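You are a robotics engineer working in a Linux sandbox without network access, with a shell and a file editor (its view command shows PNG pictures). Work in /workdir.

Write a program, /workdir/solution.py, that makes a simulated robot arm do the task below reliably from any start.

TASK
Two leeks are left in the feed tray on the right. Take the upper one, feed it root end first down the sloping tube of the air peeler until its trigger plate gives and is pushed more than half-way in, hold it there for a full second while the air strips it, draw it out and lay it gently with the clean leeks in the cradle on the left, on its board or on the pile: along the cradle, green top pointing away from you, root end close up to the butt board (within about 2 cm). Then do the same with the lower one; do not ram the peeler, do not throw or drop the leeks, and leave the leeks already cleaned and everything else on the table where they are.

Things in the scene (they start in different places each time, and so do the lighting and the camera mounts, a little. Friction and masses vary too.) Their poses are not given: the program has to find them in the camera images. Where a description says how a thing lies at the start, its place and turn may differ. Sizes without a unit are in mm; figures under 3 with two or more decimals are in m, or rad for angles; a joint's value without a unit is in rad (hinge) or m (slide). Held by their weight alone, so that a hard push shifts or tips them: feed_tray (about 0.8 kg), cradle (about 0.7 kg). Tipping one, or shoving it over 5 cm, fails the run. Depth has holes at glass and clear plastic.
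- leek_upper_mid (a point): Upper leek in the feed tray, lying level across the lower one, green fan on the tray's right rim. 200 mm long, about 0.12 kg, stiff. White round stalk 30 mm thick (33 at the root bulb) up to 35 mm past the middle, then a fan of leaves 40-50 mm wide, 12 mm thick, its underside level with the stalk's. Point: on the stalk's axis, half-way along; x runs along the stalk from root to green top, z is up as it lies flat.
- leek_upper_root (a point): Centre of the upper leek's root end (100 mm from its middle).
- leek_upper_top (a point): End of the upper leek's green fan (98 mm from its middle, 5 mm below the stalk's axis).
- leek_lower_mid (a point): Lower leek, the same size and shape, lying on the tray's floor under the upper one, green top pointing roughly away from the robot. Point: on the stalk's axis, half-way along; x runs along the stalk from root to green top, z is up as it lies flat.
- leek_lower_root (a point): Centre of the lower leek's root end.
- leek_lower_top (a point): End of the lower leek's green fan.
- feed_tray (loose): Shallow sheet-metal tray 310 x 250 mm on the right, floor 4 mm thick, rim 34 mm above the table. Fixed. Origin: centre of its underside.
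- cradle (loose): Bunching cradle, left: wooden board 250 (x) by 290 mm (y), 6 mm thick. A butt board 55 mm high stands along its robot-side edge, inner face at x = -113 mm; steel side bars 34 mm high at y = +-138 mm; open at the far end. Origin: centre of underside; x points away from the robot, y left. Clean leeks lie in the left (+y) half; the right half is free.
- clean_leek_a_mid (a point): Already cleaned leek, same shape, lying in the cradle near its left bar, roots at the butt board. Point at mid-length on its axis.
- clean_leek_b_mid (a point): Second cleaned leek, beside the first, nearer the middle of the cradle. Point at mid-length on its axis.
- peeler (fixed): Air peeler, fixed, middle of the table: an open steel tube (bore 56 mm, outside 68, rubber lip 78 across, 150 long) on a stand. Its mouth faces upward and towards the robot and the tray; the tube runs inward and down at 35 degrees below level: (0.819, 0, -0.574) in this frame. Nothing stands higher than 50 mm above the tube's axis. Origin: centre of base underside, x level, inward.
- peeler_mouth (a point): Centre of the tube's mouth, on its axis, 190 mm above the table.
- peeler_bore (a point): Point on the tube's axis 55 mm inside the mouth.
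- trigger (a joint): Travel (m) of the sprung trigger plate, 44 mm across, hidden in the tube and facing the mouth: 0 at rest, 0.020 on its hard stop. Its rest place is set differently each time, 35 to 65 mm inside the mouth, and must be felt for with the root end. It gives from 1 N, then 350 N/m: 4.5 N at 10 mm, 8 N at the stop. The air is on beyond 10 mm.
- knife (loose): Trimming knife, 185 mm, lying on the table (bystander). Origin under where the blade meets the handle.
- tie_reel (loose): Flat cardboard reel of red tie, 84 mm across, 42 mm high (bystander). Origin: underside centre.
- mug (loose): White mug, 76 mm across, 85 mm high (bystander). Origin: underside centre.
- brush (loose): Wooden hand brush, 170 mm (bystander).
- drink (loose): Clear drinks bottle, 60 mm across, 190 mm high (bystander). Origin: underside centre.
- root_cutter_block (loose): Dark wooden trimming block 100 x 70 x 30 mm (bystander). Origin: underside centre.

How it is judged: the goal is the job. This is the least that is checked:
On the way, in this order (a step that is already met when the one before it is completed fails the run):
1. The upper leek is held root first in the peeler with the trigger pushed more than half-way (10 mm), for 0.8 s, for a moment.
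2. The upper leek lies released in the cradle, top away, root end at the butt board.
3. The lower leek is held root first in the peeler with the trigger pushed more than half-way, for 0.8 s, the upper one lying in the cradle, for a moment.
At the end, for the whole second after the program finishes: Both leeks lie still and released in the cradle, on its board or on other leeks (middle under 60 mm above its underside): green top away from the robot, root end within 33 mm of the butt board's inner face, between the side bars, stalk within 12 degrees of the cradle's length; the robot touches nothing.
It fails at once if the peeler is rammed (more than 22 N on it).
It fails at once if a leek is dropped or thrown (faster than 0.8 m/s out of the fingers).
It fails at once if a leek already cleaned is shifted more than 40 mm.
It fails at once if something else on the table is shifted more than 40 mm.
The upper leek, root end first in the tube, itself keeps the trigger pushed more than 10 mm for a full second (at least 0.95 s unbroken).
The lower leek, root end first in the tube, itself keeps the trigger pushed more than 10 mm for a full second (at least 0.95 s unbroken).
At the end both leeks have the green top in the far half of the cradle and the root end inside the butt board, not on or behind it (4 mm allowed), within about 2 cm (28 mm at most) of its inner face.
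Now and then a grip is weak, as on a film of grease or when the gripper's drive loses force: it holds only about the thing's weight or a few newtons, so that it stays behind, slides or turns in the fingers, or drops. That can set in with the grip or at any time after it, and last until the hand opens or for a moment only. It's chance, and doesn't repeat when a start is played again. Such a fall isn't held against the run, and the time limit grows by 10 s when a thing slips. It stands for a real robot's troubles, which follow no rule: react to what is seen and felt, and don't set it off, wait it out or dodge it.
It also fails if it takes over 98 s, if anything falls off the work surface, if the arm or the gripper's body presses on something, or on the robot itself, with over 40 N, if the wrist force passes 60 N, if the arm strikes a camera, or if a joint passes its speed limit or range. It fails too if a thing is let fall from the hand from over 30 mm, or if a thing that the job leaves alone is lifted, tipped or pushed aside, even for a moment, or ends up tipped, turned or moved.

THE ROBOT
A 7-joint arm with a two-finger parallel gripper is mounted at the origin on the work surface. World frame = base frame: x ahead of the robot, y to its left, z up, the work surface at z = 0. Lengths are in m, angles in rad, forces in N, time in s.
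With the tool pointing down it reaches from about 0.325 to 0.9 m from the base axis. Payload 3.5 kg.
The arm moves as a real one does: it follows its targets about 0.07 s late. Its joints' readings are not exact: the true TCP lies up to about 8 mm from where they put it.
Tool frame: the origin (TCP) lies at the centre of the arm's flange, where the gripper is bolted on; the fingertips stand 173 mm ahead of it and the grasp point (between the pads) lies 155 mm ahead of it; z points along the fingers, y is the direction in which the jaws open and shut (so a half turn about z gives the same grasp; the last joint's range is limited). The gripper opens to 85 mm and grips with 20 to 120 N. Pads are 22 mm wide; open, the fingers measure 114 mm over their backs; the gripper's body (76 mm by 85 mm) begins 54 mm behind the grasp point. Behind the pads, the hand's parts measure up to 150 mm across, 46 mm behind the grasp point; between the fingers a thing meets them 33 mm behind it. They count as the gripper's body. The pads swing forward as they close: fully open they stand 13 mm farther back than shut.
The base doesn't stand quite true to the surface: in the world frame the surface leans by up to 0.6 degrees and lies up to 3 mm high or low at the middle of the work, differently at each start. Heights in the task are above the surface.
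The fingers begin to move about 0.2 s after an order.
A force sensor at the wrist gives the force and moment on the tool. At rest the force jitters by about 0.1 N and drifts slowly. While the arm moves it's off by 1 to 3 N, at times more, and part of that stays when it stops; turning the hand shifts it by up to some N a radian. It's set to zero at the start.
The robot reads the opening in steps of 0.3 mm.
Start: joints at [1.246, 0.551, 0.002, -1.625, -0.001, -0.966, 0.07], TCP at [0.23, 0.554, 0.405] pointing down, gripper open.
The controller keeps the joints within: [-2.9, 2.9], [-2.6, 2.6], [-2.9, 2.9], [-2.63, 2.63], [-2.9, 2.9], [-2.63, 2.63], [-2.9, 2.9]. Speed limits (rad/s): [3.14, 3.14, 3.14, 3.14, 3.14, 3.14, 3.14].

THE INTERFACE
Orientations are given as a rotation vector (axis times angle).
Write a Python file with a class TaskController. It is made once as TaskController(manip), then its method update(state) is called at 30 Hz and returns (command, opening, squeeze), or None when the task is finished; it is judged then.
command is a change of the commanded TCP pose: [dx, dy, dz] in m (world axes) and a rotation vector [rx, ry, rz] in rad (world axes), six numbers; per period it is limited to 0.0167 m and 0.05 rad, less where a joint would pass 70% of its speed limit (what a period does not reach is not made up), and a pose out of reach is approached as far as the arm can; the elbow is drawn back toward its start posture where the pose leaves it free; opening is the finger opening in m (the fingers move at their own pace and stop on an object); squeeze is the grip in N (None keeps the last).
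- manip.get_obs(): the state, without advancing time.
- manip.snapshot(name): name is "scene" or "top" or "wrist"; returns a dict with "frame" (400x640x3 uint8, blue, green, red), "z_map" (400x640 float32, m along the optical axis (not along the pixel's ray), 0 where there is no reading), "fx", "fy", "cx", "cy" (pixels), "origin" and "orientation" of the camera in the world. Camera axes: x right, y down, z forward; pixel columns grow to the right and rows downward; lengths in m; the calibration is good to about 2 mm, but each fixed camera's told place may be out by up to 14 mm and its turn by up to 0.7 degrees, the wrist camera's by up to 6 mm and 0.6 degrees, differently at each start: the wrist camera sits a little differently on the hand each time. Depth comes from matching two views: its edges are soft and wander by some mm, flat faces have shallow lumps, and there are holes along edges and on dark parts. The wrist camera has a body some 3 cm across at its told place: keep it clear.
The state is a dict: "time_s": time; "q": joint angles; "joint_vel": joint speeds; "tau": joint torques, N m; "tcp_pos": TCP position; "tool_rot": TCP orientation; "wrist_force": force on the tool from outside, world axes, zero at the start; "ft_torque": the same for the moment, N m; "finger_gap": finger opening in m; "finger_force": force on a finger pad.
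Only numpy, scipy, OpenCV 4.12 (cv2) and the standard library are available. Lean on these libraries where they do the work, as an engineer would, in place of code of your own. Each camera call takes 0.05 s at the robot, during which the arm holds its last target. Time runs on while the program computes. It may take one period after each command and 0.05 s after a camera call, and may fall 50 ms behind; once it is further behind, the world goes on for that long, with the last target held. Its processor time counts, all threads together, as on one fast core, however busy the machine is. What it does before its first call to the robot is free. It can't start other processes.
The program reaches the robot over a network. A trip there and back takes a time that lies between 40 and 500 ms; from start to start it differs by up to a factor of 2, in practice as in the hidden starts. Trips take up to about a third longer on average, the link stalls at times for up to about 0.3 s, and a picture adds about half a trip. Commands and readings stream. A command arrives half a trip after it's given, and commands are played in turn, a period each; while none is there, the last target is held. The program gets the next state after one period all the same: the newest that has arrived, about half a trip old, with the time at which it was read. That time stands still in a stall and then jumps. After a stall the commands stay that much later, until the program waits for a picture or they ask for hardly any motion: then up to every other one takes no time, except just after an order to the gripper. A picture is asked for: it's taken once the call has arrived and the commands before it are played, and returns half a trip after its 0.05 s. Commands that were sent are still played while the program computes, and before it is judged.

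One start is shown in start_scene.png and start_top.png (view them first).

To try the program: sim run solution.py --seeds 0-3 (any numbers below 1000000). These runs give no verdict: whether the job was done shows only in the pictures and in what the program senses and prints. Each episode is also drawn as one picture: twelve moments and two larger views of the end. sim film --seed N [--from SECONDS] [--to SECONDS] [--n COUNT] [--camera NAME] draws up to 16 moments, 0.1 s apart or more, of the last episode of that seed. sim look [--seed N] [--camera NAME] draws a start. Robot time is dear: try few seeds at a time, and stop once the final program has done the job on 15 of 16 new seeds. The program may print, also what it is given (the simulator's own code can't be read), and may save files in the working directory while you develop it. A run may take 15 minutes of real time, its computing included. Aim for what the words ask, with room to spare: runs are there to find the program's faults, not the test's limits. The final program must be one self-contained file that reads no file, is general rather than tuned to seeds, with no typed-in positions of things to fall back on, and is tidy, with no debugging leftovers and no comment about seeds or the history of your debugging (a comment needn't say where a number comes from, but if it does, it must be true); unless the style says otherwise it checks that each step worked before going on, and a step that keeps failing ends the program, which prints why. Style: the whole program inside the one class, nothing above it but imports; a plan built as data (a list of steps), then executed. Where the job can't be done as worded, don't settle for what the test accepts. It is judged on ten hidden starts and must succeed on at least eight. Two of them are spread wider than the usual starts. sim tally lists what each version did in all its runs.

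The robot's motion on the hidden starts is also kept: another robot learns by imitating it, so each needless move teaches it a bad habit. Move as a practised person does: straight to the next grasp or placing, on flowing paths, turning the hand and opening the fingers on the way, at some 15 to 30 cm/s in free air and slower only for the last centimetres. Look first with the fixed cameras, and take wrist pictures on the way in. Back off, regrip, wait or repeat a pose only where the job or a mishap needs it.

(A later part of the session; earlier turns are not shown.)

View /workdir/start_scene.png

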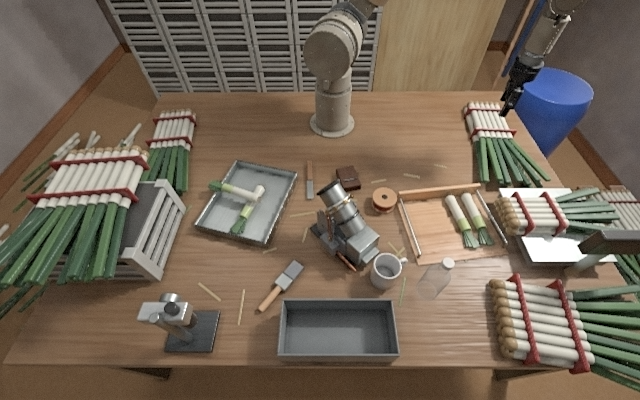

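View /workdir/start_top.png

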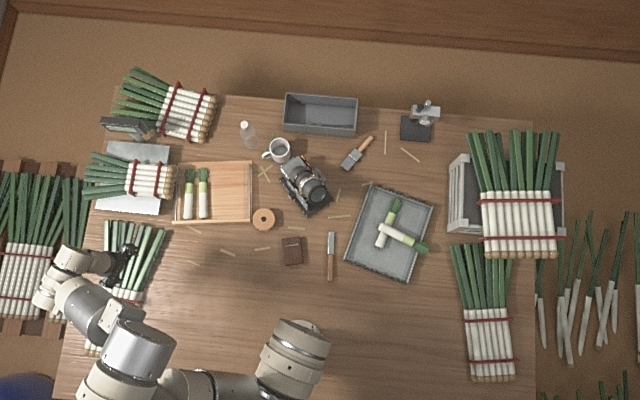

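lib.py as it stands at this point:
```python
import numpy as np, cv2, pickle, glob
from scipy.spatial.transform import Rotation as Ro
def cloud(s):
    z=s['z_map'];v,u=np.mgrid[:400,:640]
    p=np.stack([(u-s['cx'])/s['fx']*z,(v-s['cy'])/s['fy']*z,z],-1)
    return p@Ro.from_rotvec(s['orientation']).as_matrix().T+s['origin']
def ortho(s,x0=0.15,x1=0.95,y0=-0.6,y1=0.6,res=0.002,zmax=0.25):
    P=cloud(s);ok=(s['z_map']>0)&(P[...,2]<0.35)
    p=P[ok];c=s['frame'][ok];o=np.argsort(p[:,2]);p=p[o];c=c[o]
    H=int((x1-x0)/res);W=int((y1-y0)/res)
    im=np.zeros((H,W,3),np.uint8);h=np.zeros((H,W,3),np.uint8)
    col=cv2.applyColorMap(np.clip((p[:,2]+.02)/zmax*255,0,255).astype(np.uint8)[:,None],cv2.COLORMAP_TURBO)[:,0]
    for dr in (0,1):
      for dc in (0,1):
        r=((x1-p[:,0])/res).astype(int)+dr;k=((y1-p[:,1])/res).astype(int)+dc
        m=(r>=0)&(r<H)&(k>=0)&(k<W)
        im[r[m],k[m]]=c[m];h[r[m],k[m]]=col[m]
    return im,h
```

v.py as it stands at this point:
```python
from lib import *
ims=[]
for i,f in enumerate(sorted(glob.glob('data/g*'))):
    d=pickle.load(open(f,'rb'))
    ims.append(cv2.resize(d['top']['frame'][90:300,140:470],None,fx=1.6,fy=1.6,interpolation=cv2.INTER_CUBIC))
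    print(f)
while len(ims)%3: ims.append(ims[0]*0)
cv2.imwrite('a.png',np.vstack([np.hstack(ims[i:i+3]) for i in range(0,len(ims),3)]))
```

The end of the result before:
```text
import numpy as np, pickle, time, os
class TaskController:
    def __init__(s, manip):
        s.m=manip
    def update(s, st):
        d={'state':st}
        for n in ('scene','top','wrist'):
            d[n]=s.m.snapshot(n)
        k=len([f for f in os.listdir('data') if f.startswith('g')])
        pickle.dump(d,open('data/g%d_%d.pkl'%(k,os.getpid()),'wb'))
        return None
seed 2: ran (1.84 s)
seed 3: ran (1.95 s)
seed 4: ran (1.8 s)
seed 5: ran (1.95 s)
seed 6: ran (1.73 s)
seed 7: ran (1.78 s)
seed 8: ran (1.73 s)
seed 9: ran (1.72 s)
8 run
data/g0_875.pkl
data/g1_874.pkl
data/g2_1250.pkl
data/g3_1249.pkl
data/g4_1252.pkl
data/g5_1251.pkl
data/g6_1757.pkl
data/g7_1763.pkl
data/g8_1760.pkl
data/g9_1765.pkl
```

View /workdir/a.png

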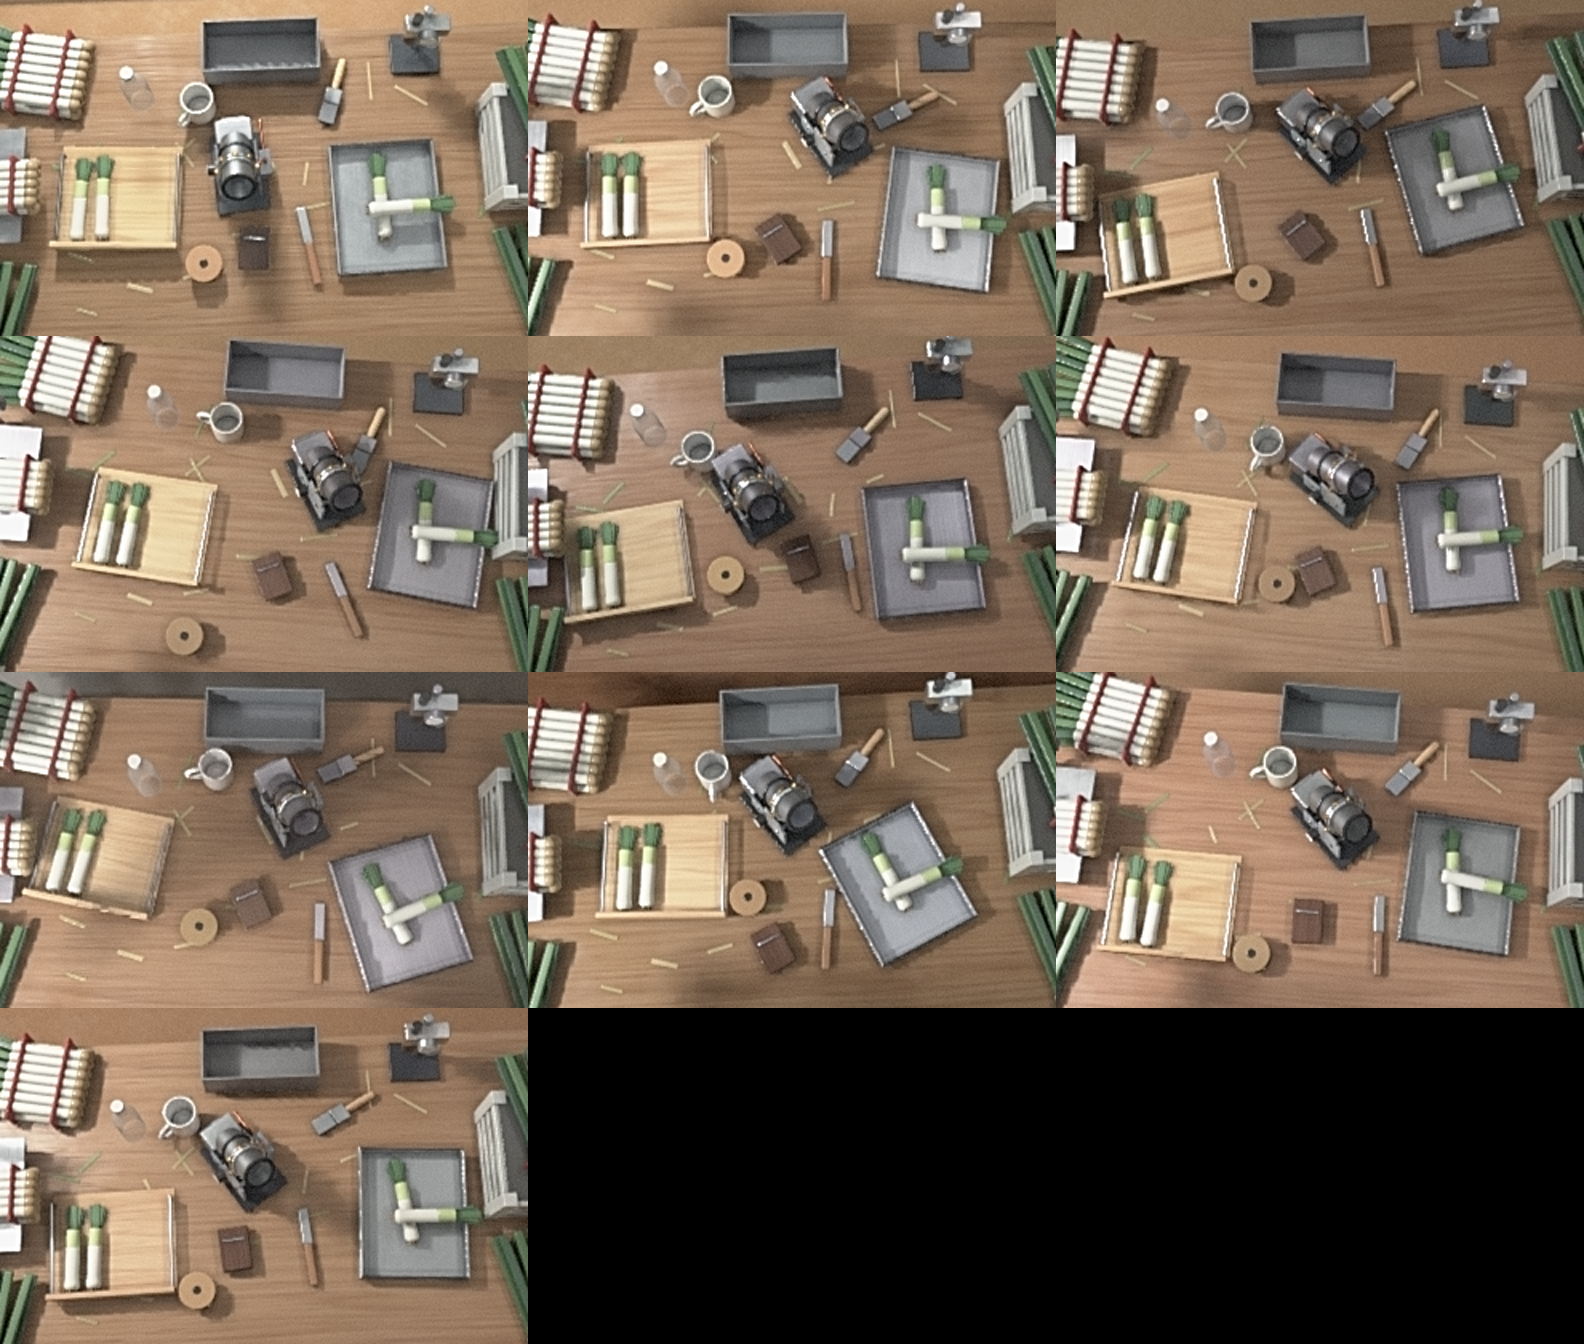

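```bash
cd /workdir; cat > v.py <<'E'
from lib import *
ims=[]
for i,f in enumerate(sorted(glob.glob('data/g*'))):
    d=pickle.load(open(f,'rb'));w=d['wrist'];st=d['state']
    z=w['z_map']
    if i<3: ims.append(np.hstack([w['frame'],cv2.applyColorMap(np.clip(z/.4*255,0,255).astype(np.uint8),cv2.COLORMAP_TURBO)]))
    P=Ro.from_rotvec(st['tool_rot']).inv().apply(cloud(w).reshape(-1,3)-st['tcp_pos'])[(z.ravel()>0)]
    P=P[P[:,2]<.2]
    out=[len(P),z[z>0].min()]
    for s in(-1,1):
        Q=P[(P[:,1]*s>0)&(P[:,2]>.13)]
        if len(Q): out+=[np.percentile(Q[:,2],99),np.percentile(Q[:,1]*s,2),np.percentile(Q[:,0],80)]
    print(np.round(out,4),st['finger_gap'])
    for n in ('top','scene','wrist'):
        P=cloud(d[n]);m=(d[n]['z_map']>0)&(abs(P[...,2])<.03)&(P[...,0]>.2)&(P[...,0]<.85)&(abs(P[...,1])<.7)
        p=P[m];A=np.c_[p[:,0]-.55,p[:,1],np.ones(len(p))];k=np.ones(len(p),bool)
        for _ in range(10):
            c=np.linalg.lstsq(A[k],p[k,2],rcond=None)[0];r=p[:,2]-A@c;sd=1.48*np.median(abs(r[k]));k=abs(r)<2*sd
        print('   ',n,c.round(4),round(sd,4))
cv2.imwrite('a.png',np.vstack(ims))
E
python3 v.py
```

View /workdir/a.png

```text
[1.4991e+04 9.3200e-02 1.7880e-01 4.5600e-02 9.0000e-03 1.8280e-01
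 3.9000e-02 9.2000e-03] 0.085316
    top [-0.0088  0.0106 -0.004 ] 0.0061
    scene [-0.0074  0.006  -0.0057] 0.0023
    wrist [-0.006  -0.0095  0.0079] 0.0008
[1.4374e+04 9.5500e-02 1.8350e-01 3.9600e-02 8.3000e-03 1.8400e-01
 4.4900e-02 8.6000e-03] 0.085316
    top [0.0009 0.0081 0.0149] 0.006
    scene [-0.0095  0.0144  0.0145] 0.0026
    wrist [-0.0033 -0.0005  0.0089] 0.0008
[1.4133e+04 9.5600e-02 1.8360e-01 4.0300e-02 7.8000e-03 1.8570e-01
 4.3300e-02 7.5000e-03] 0.085316
    top [0.009  0.0095 0.0115] 0.0058
    scene [ 0.0012  0.0183 -0.0044] 0.0025
    wrist [ 0.0277 -0.0192  0.0242] 0.0017
[1.7829e+04 9.0400e-02 1.8360e-01 4.1500e-02 1.2100e-02 1.8610e-01
 4.2900e-02 1.1800e-02] 0.085316
    top [ 0.0104 -0.0059  0.011 ] 0.006
    scene [ 0.0109 -0.0017 -0.0097] 0.0024
    wrist [ 0.0099 -0.0056  0.0067] 0.0008
[2.5665e+04 7.9300e-02 1.8690e-01 4.0200e-02 1.5500e-02 1.9150e-01
 4.4500e-02 1.5200e-02] 0.085316
    top [-0.0014  0.009  -0.0001] 0.0059
    scene [-0.0065  0.0041  0.0081] 0.0023
    wrist [ 0.0261 -0.0116  0.015 ] 0.0019
[2.3553e+04 8.3300e-02 1.8300e-01 4.1500e-02 1.2400e-02 1.8820e-01
 4.3000e-02 1.2900e-02] 0.085316
    top [-0.0069 -0.     -0.0013] 0.0062
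    scene [-0.0137 -0.0009  0.0147] 0.0026
    wrist [-0.0041 -0.011   0.0051] 0.0008
[1.5262e+04 9.1900e-02 1.8700e-01 3.9900e-02 1.1400e-02 1.8520e-01
 4.4600e-02 1.1600e-02] 0.085316
    top [-0.0028 -0.0045  0.0139] 0.006
    scene [-0.0037  0.0035  0.0078] 0.0024
    wrist [-0.006  -0.0074  0.0135] 0.0008
[1.6069e+04 9.2000e-02 1.8260e-01 4.3800e-02 1.0500e-02 1.8400e-01
 4.0700e-02 1.0100e-02] 0.085316
    top [-0.0014 -0.0009  0.0022] 0.0064
    scene [ 0.0022 -0.0087 -0.0061] 0.0025
    wrist [ 0.0058 -0.0123  0.0131] 0.0008
[1.7816e+04 8.6300e-02 1.8210e-01 4.3200e-02 1.1300e-02 1.8370e-01
 4.1000e-02 1.2000e-02] 0.085316
    top [0.0136 0.0072 0.0024] 0.0059
    scene [-0.0054  0.0115  0.0078] 0.0023
    wrist [ 0.0228 -0.0253  0.0288] 0.0016
[1.786e+04 9.090e-02 1.809e-01 3.920e-02 1.160e-02 1.828e-01 4.490e-02
 1.160e-02] 0.085316
    top [-0.0025 -0.0053  0.007 ] 0.0057
    scene [-0.0049  0.0053  0.0065] 0.0022
    wrist [ 0.019  -0.0238  0.021 ] 0.0017
```

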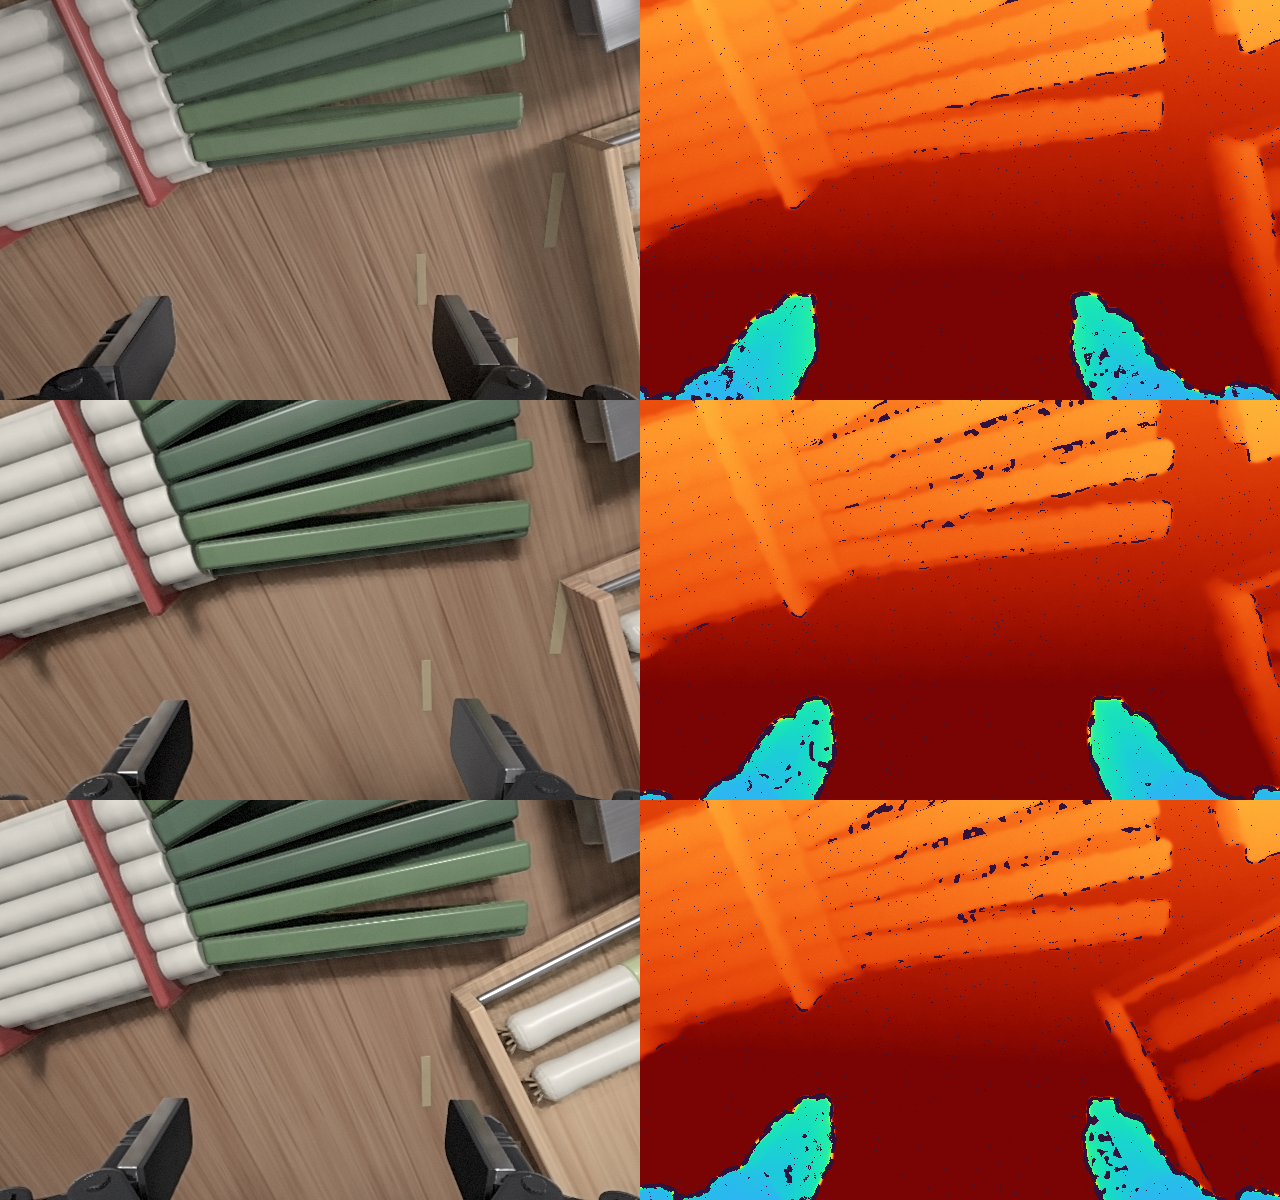

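```bash
cd /workdir; cat > v.py <<'E'
from lib import *
ims=[];pl=[]
for i,f in enumerate(sorted(glob.glob('data/g*'))):
    d=pickle.load(open(f,'rb'));w=d['wrist'];st=d['state']
    z=w['z_map']
    P=Ro.from_rotvec(st['tool_rot']).inv().apply(cloud(w).reshape(-1,3)-st['tcp_pos']).reshape(400,640,3)
    m=((z>0)&(z<.2)).astype(np.uint8)
    m=cv2.erode(cv2.morphologyEx(m,cv2.MORPH_CLOSE,np.ones((5,5))),np.ones((7,7)))&(z>0)&(z<.2)
    Q=P[m>0]
    if i<6:
        ims.append(cv2.resize(np.hstack([w['frame'][280:,60:220],w['frame'][280:,410:570]]),None,fx=2.5,fy=2.5,interpolation=cv2.INTER_CUBIC))
        im=np.zeros((300,800,3),np.uint8)
        for zz in np.arange(.11,.18,.01): im[int((zz-.105)*4000)]=60
        for yy in (-.0425,.0425): im[:,int(yy*4000+300)]=60
        for xx in (-.011,.011): im[:,int(xx*4000+680)]=60
        for p in Q:
            c=(0,255,0) if p[1]>0 else (0,0,255)
            cv2.circle(im,(int(p[1]*4000+300),int((p[2]-.105)*4000)),0,c);cv2.circle(im,(int(p[0]*4000+680),int((p[2]-.105)*4000)),0,c)
        pl.append(im)
cv2.imwrite('a.png',np.hstack([np.vstack(ims),np.vstack(pl)]))
E
python3 v.py
```

View /workdir/a.png

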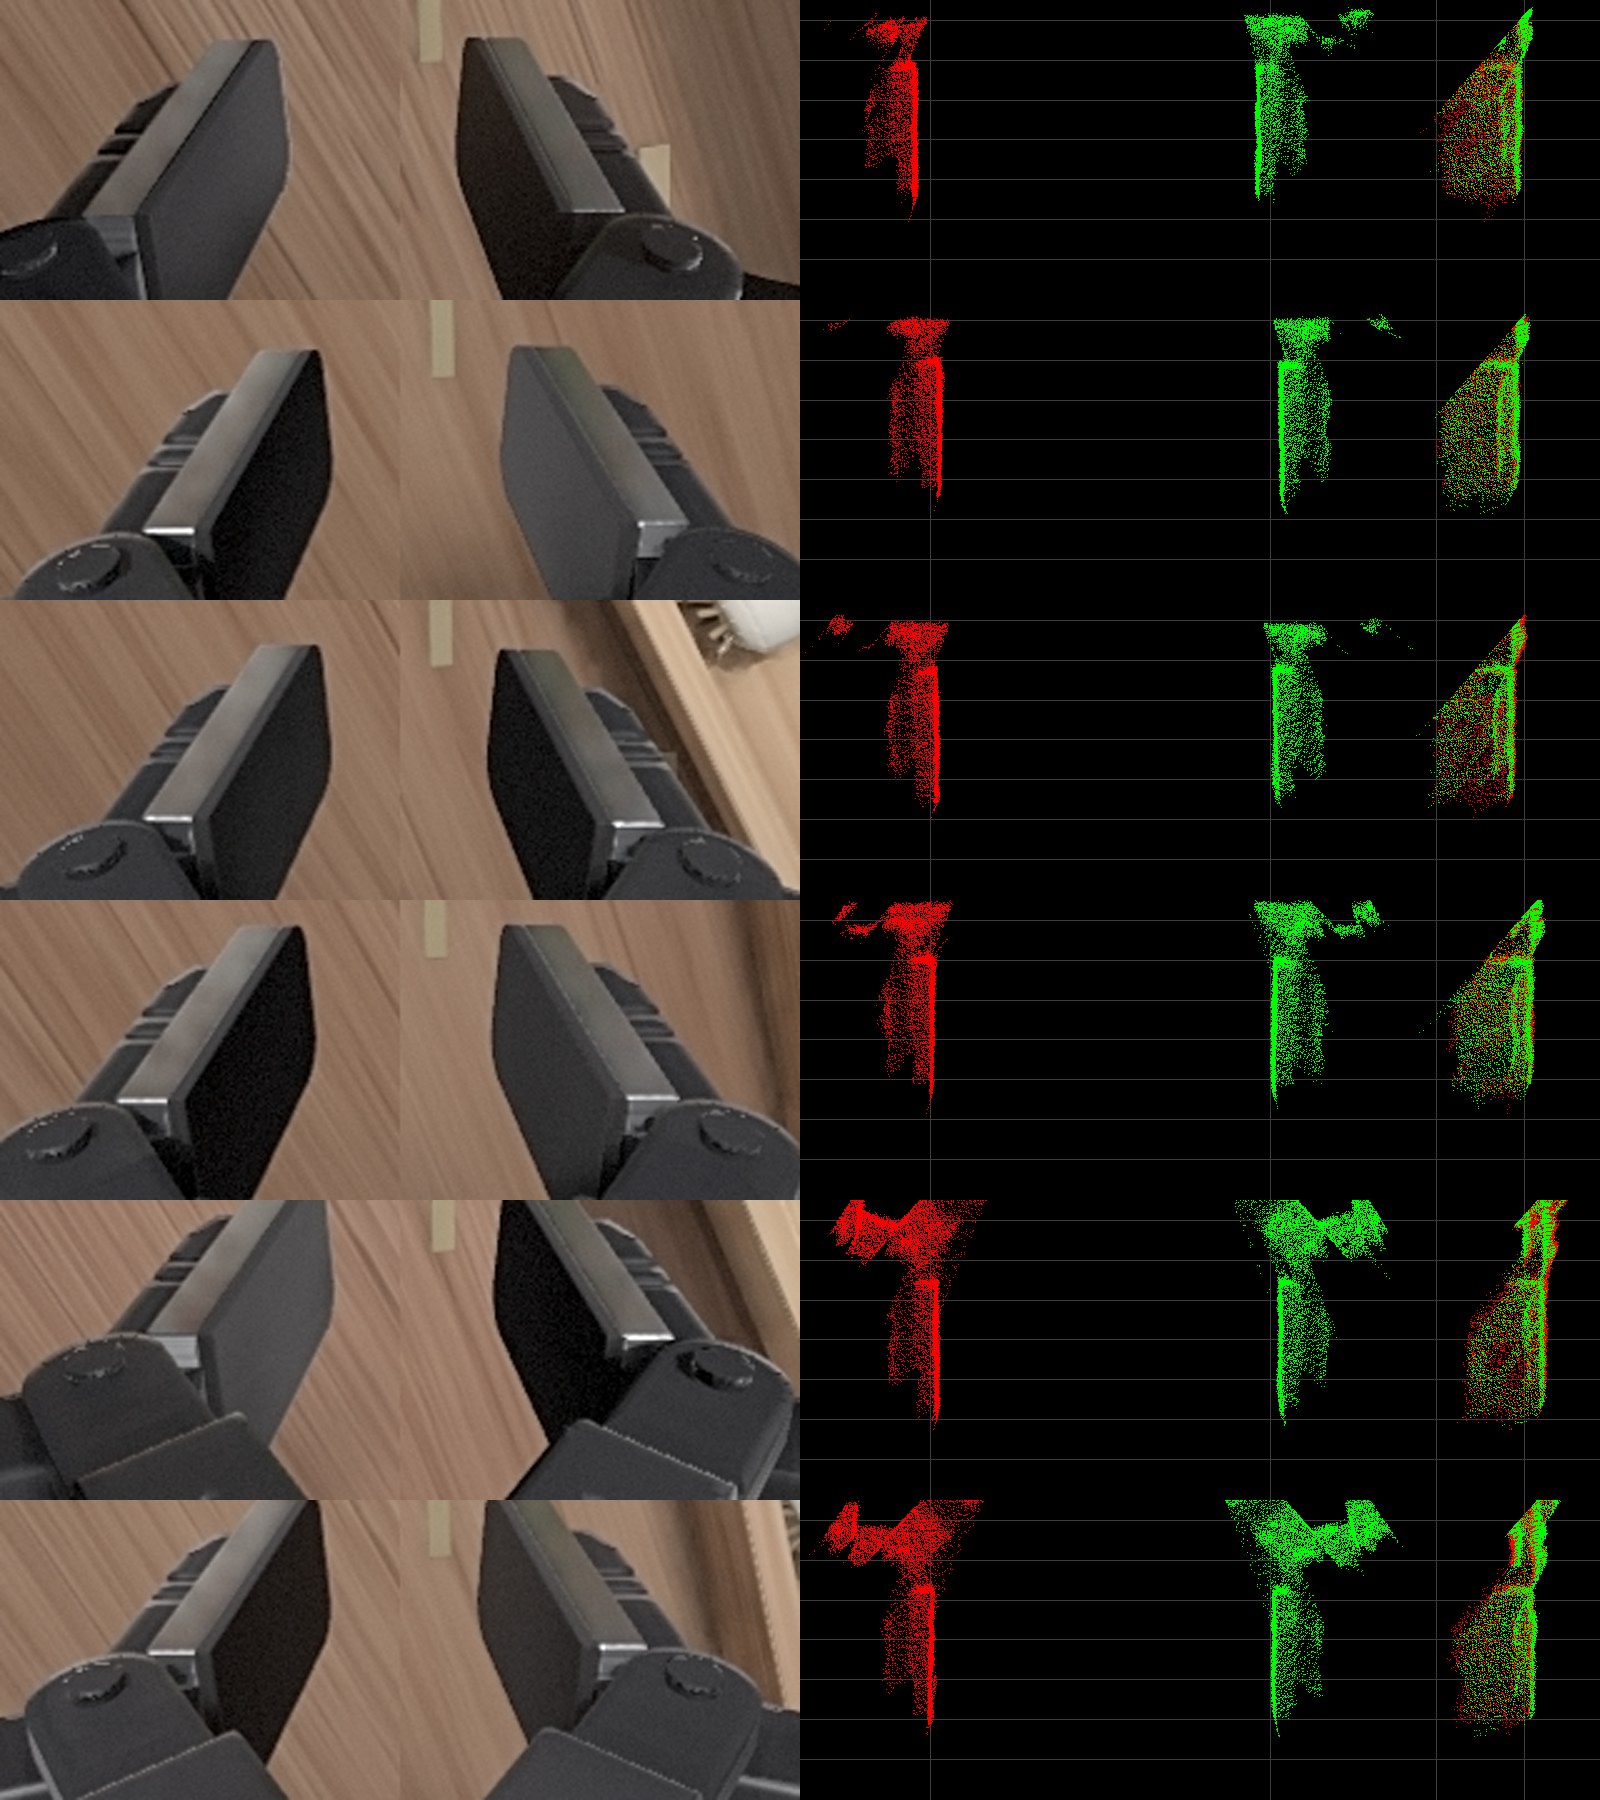

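```bash
cd /workdir; cat > v.py <<'E'
from lib import *
ims=[]
def classes(fr):
    f=cv2.GaussianBlur(fr,(3,3),0.6)
    h,s,v=cv2.split(cv2.cvtColor(f,cv2.COLOR_BGR2HSV))
    out=np.zeros_like(fr)
    out[(s<45)&(v>110)]=255
    out[(h>=29)&(h<47)&(s>50)&(v>70)]=(0,255,255)
    out[(h>=47)&(h<85)&(s>45)]=(0,160,0)
    return out
for i,f in enumerate(sorted(glob.glob('data/g*'))):
    d=pickle.load(open(f,'rb'))
    a=d['top']['frame'][130:280,140:470];b=d['scene']['frame'][140:290,170:520]
    ims.append(np.hstack([a,classes(a),b,classes(b)]))
    if i<2:
        hsv=cv2.cvtColor(d['top']['frame'],cv2.COLOR_BGR2HSV)
        print(hsv[218,368:426:2].T if i==0 else hsv[186:240:2,191].T)
cv2.imwrite('a.png',np.vstack(ims))
ims=[]
for i,f in enumerate(sorted(glob.glob('data/g*'))[:6]):
    d=pickle.load(open(f,'rb'))
    ims.append(np.hstack([ortho(d['scene'],.3,.9,zmax=z)[1] for z in (.1,.28)]))
cv2.imwrite('b.png',np.vstack(ims))
E
python3 v.py
```

View /workdir/a.png

View /workdir/b.png

```text
[[ 30  27   0  30  30  30  30  30  30  30  30  30  30  30  34  36  37  37
   37  38  42  49  53  53  54  53  51  41  24]
 [  6  11   0   6   7   7   7   8   8   7   7   8   9  10  18  38  55  59
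   59  57  51  74  61  62  63  66  66  69  79]
 [159 203 255 251 248 248 249 249 249 248 247 246 245 244 247 216 214 221
  221 221 214 127 141 144 142 136 135 126 133]]
[[ 33  49  54  54  54  53  48  41  37  36  35  36  35  32  30  26  30  27
   27  27  27  23  23  27  23  19  17]
 [ 67  59  62  58  56  58  69  54  53  56  56  52  35  15   9   8   8   9
    9   9   9   9   9   9  12  23  78]
 [145 163 160 167 168 162 140 206 237 227 226 224 228 250 247 247 248 248
  247 248 249 249 247 248 253 248 141]]
```

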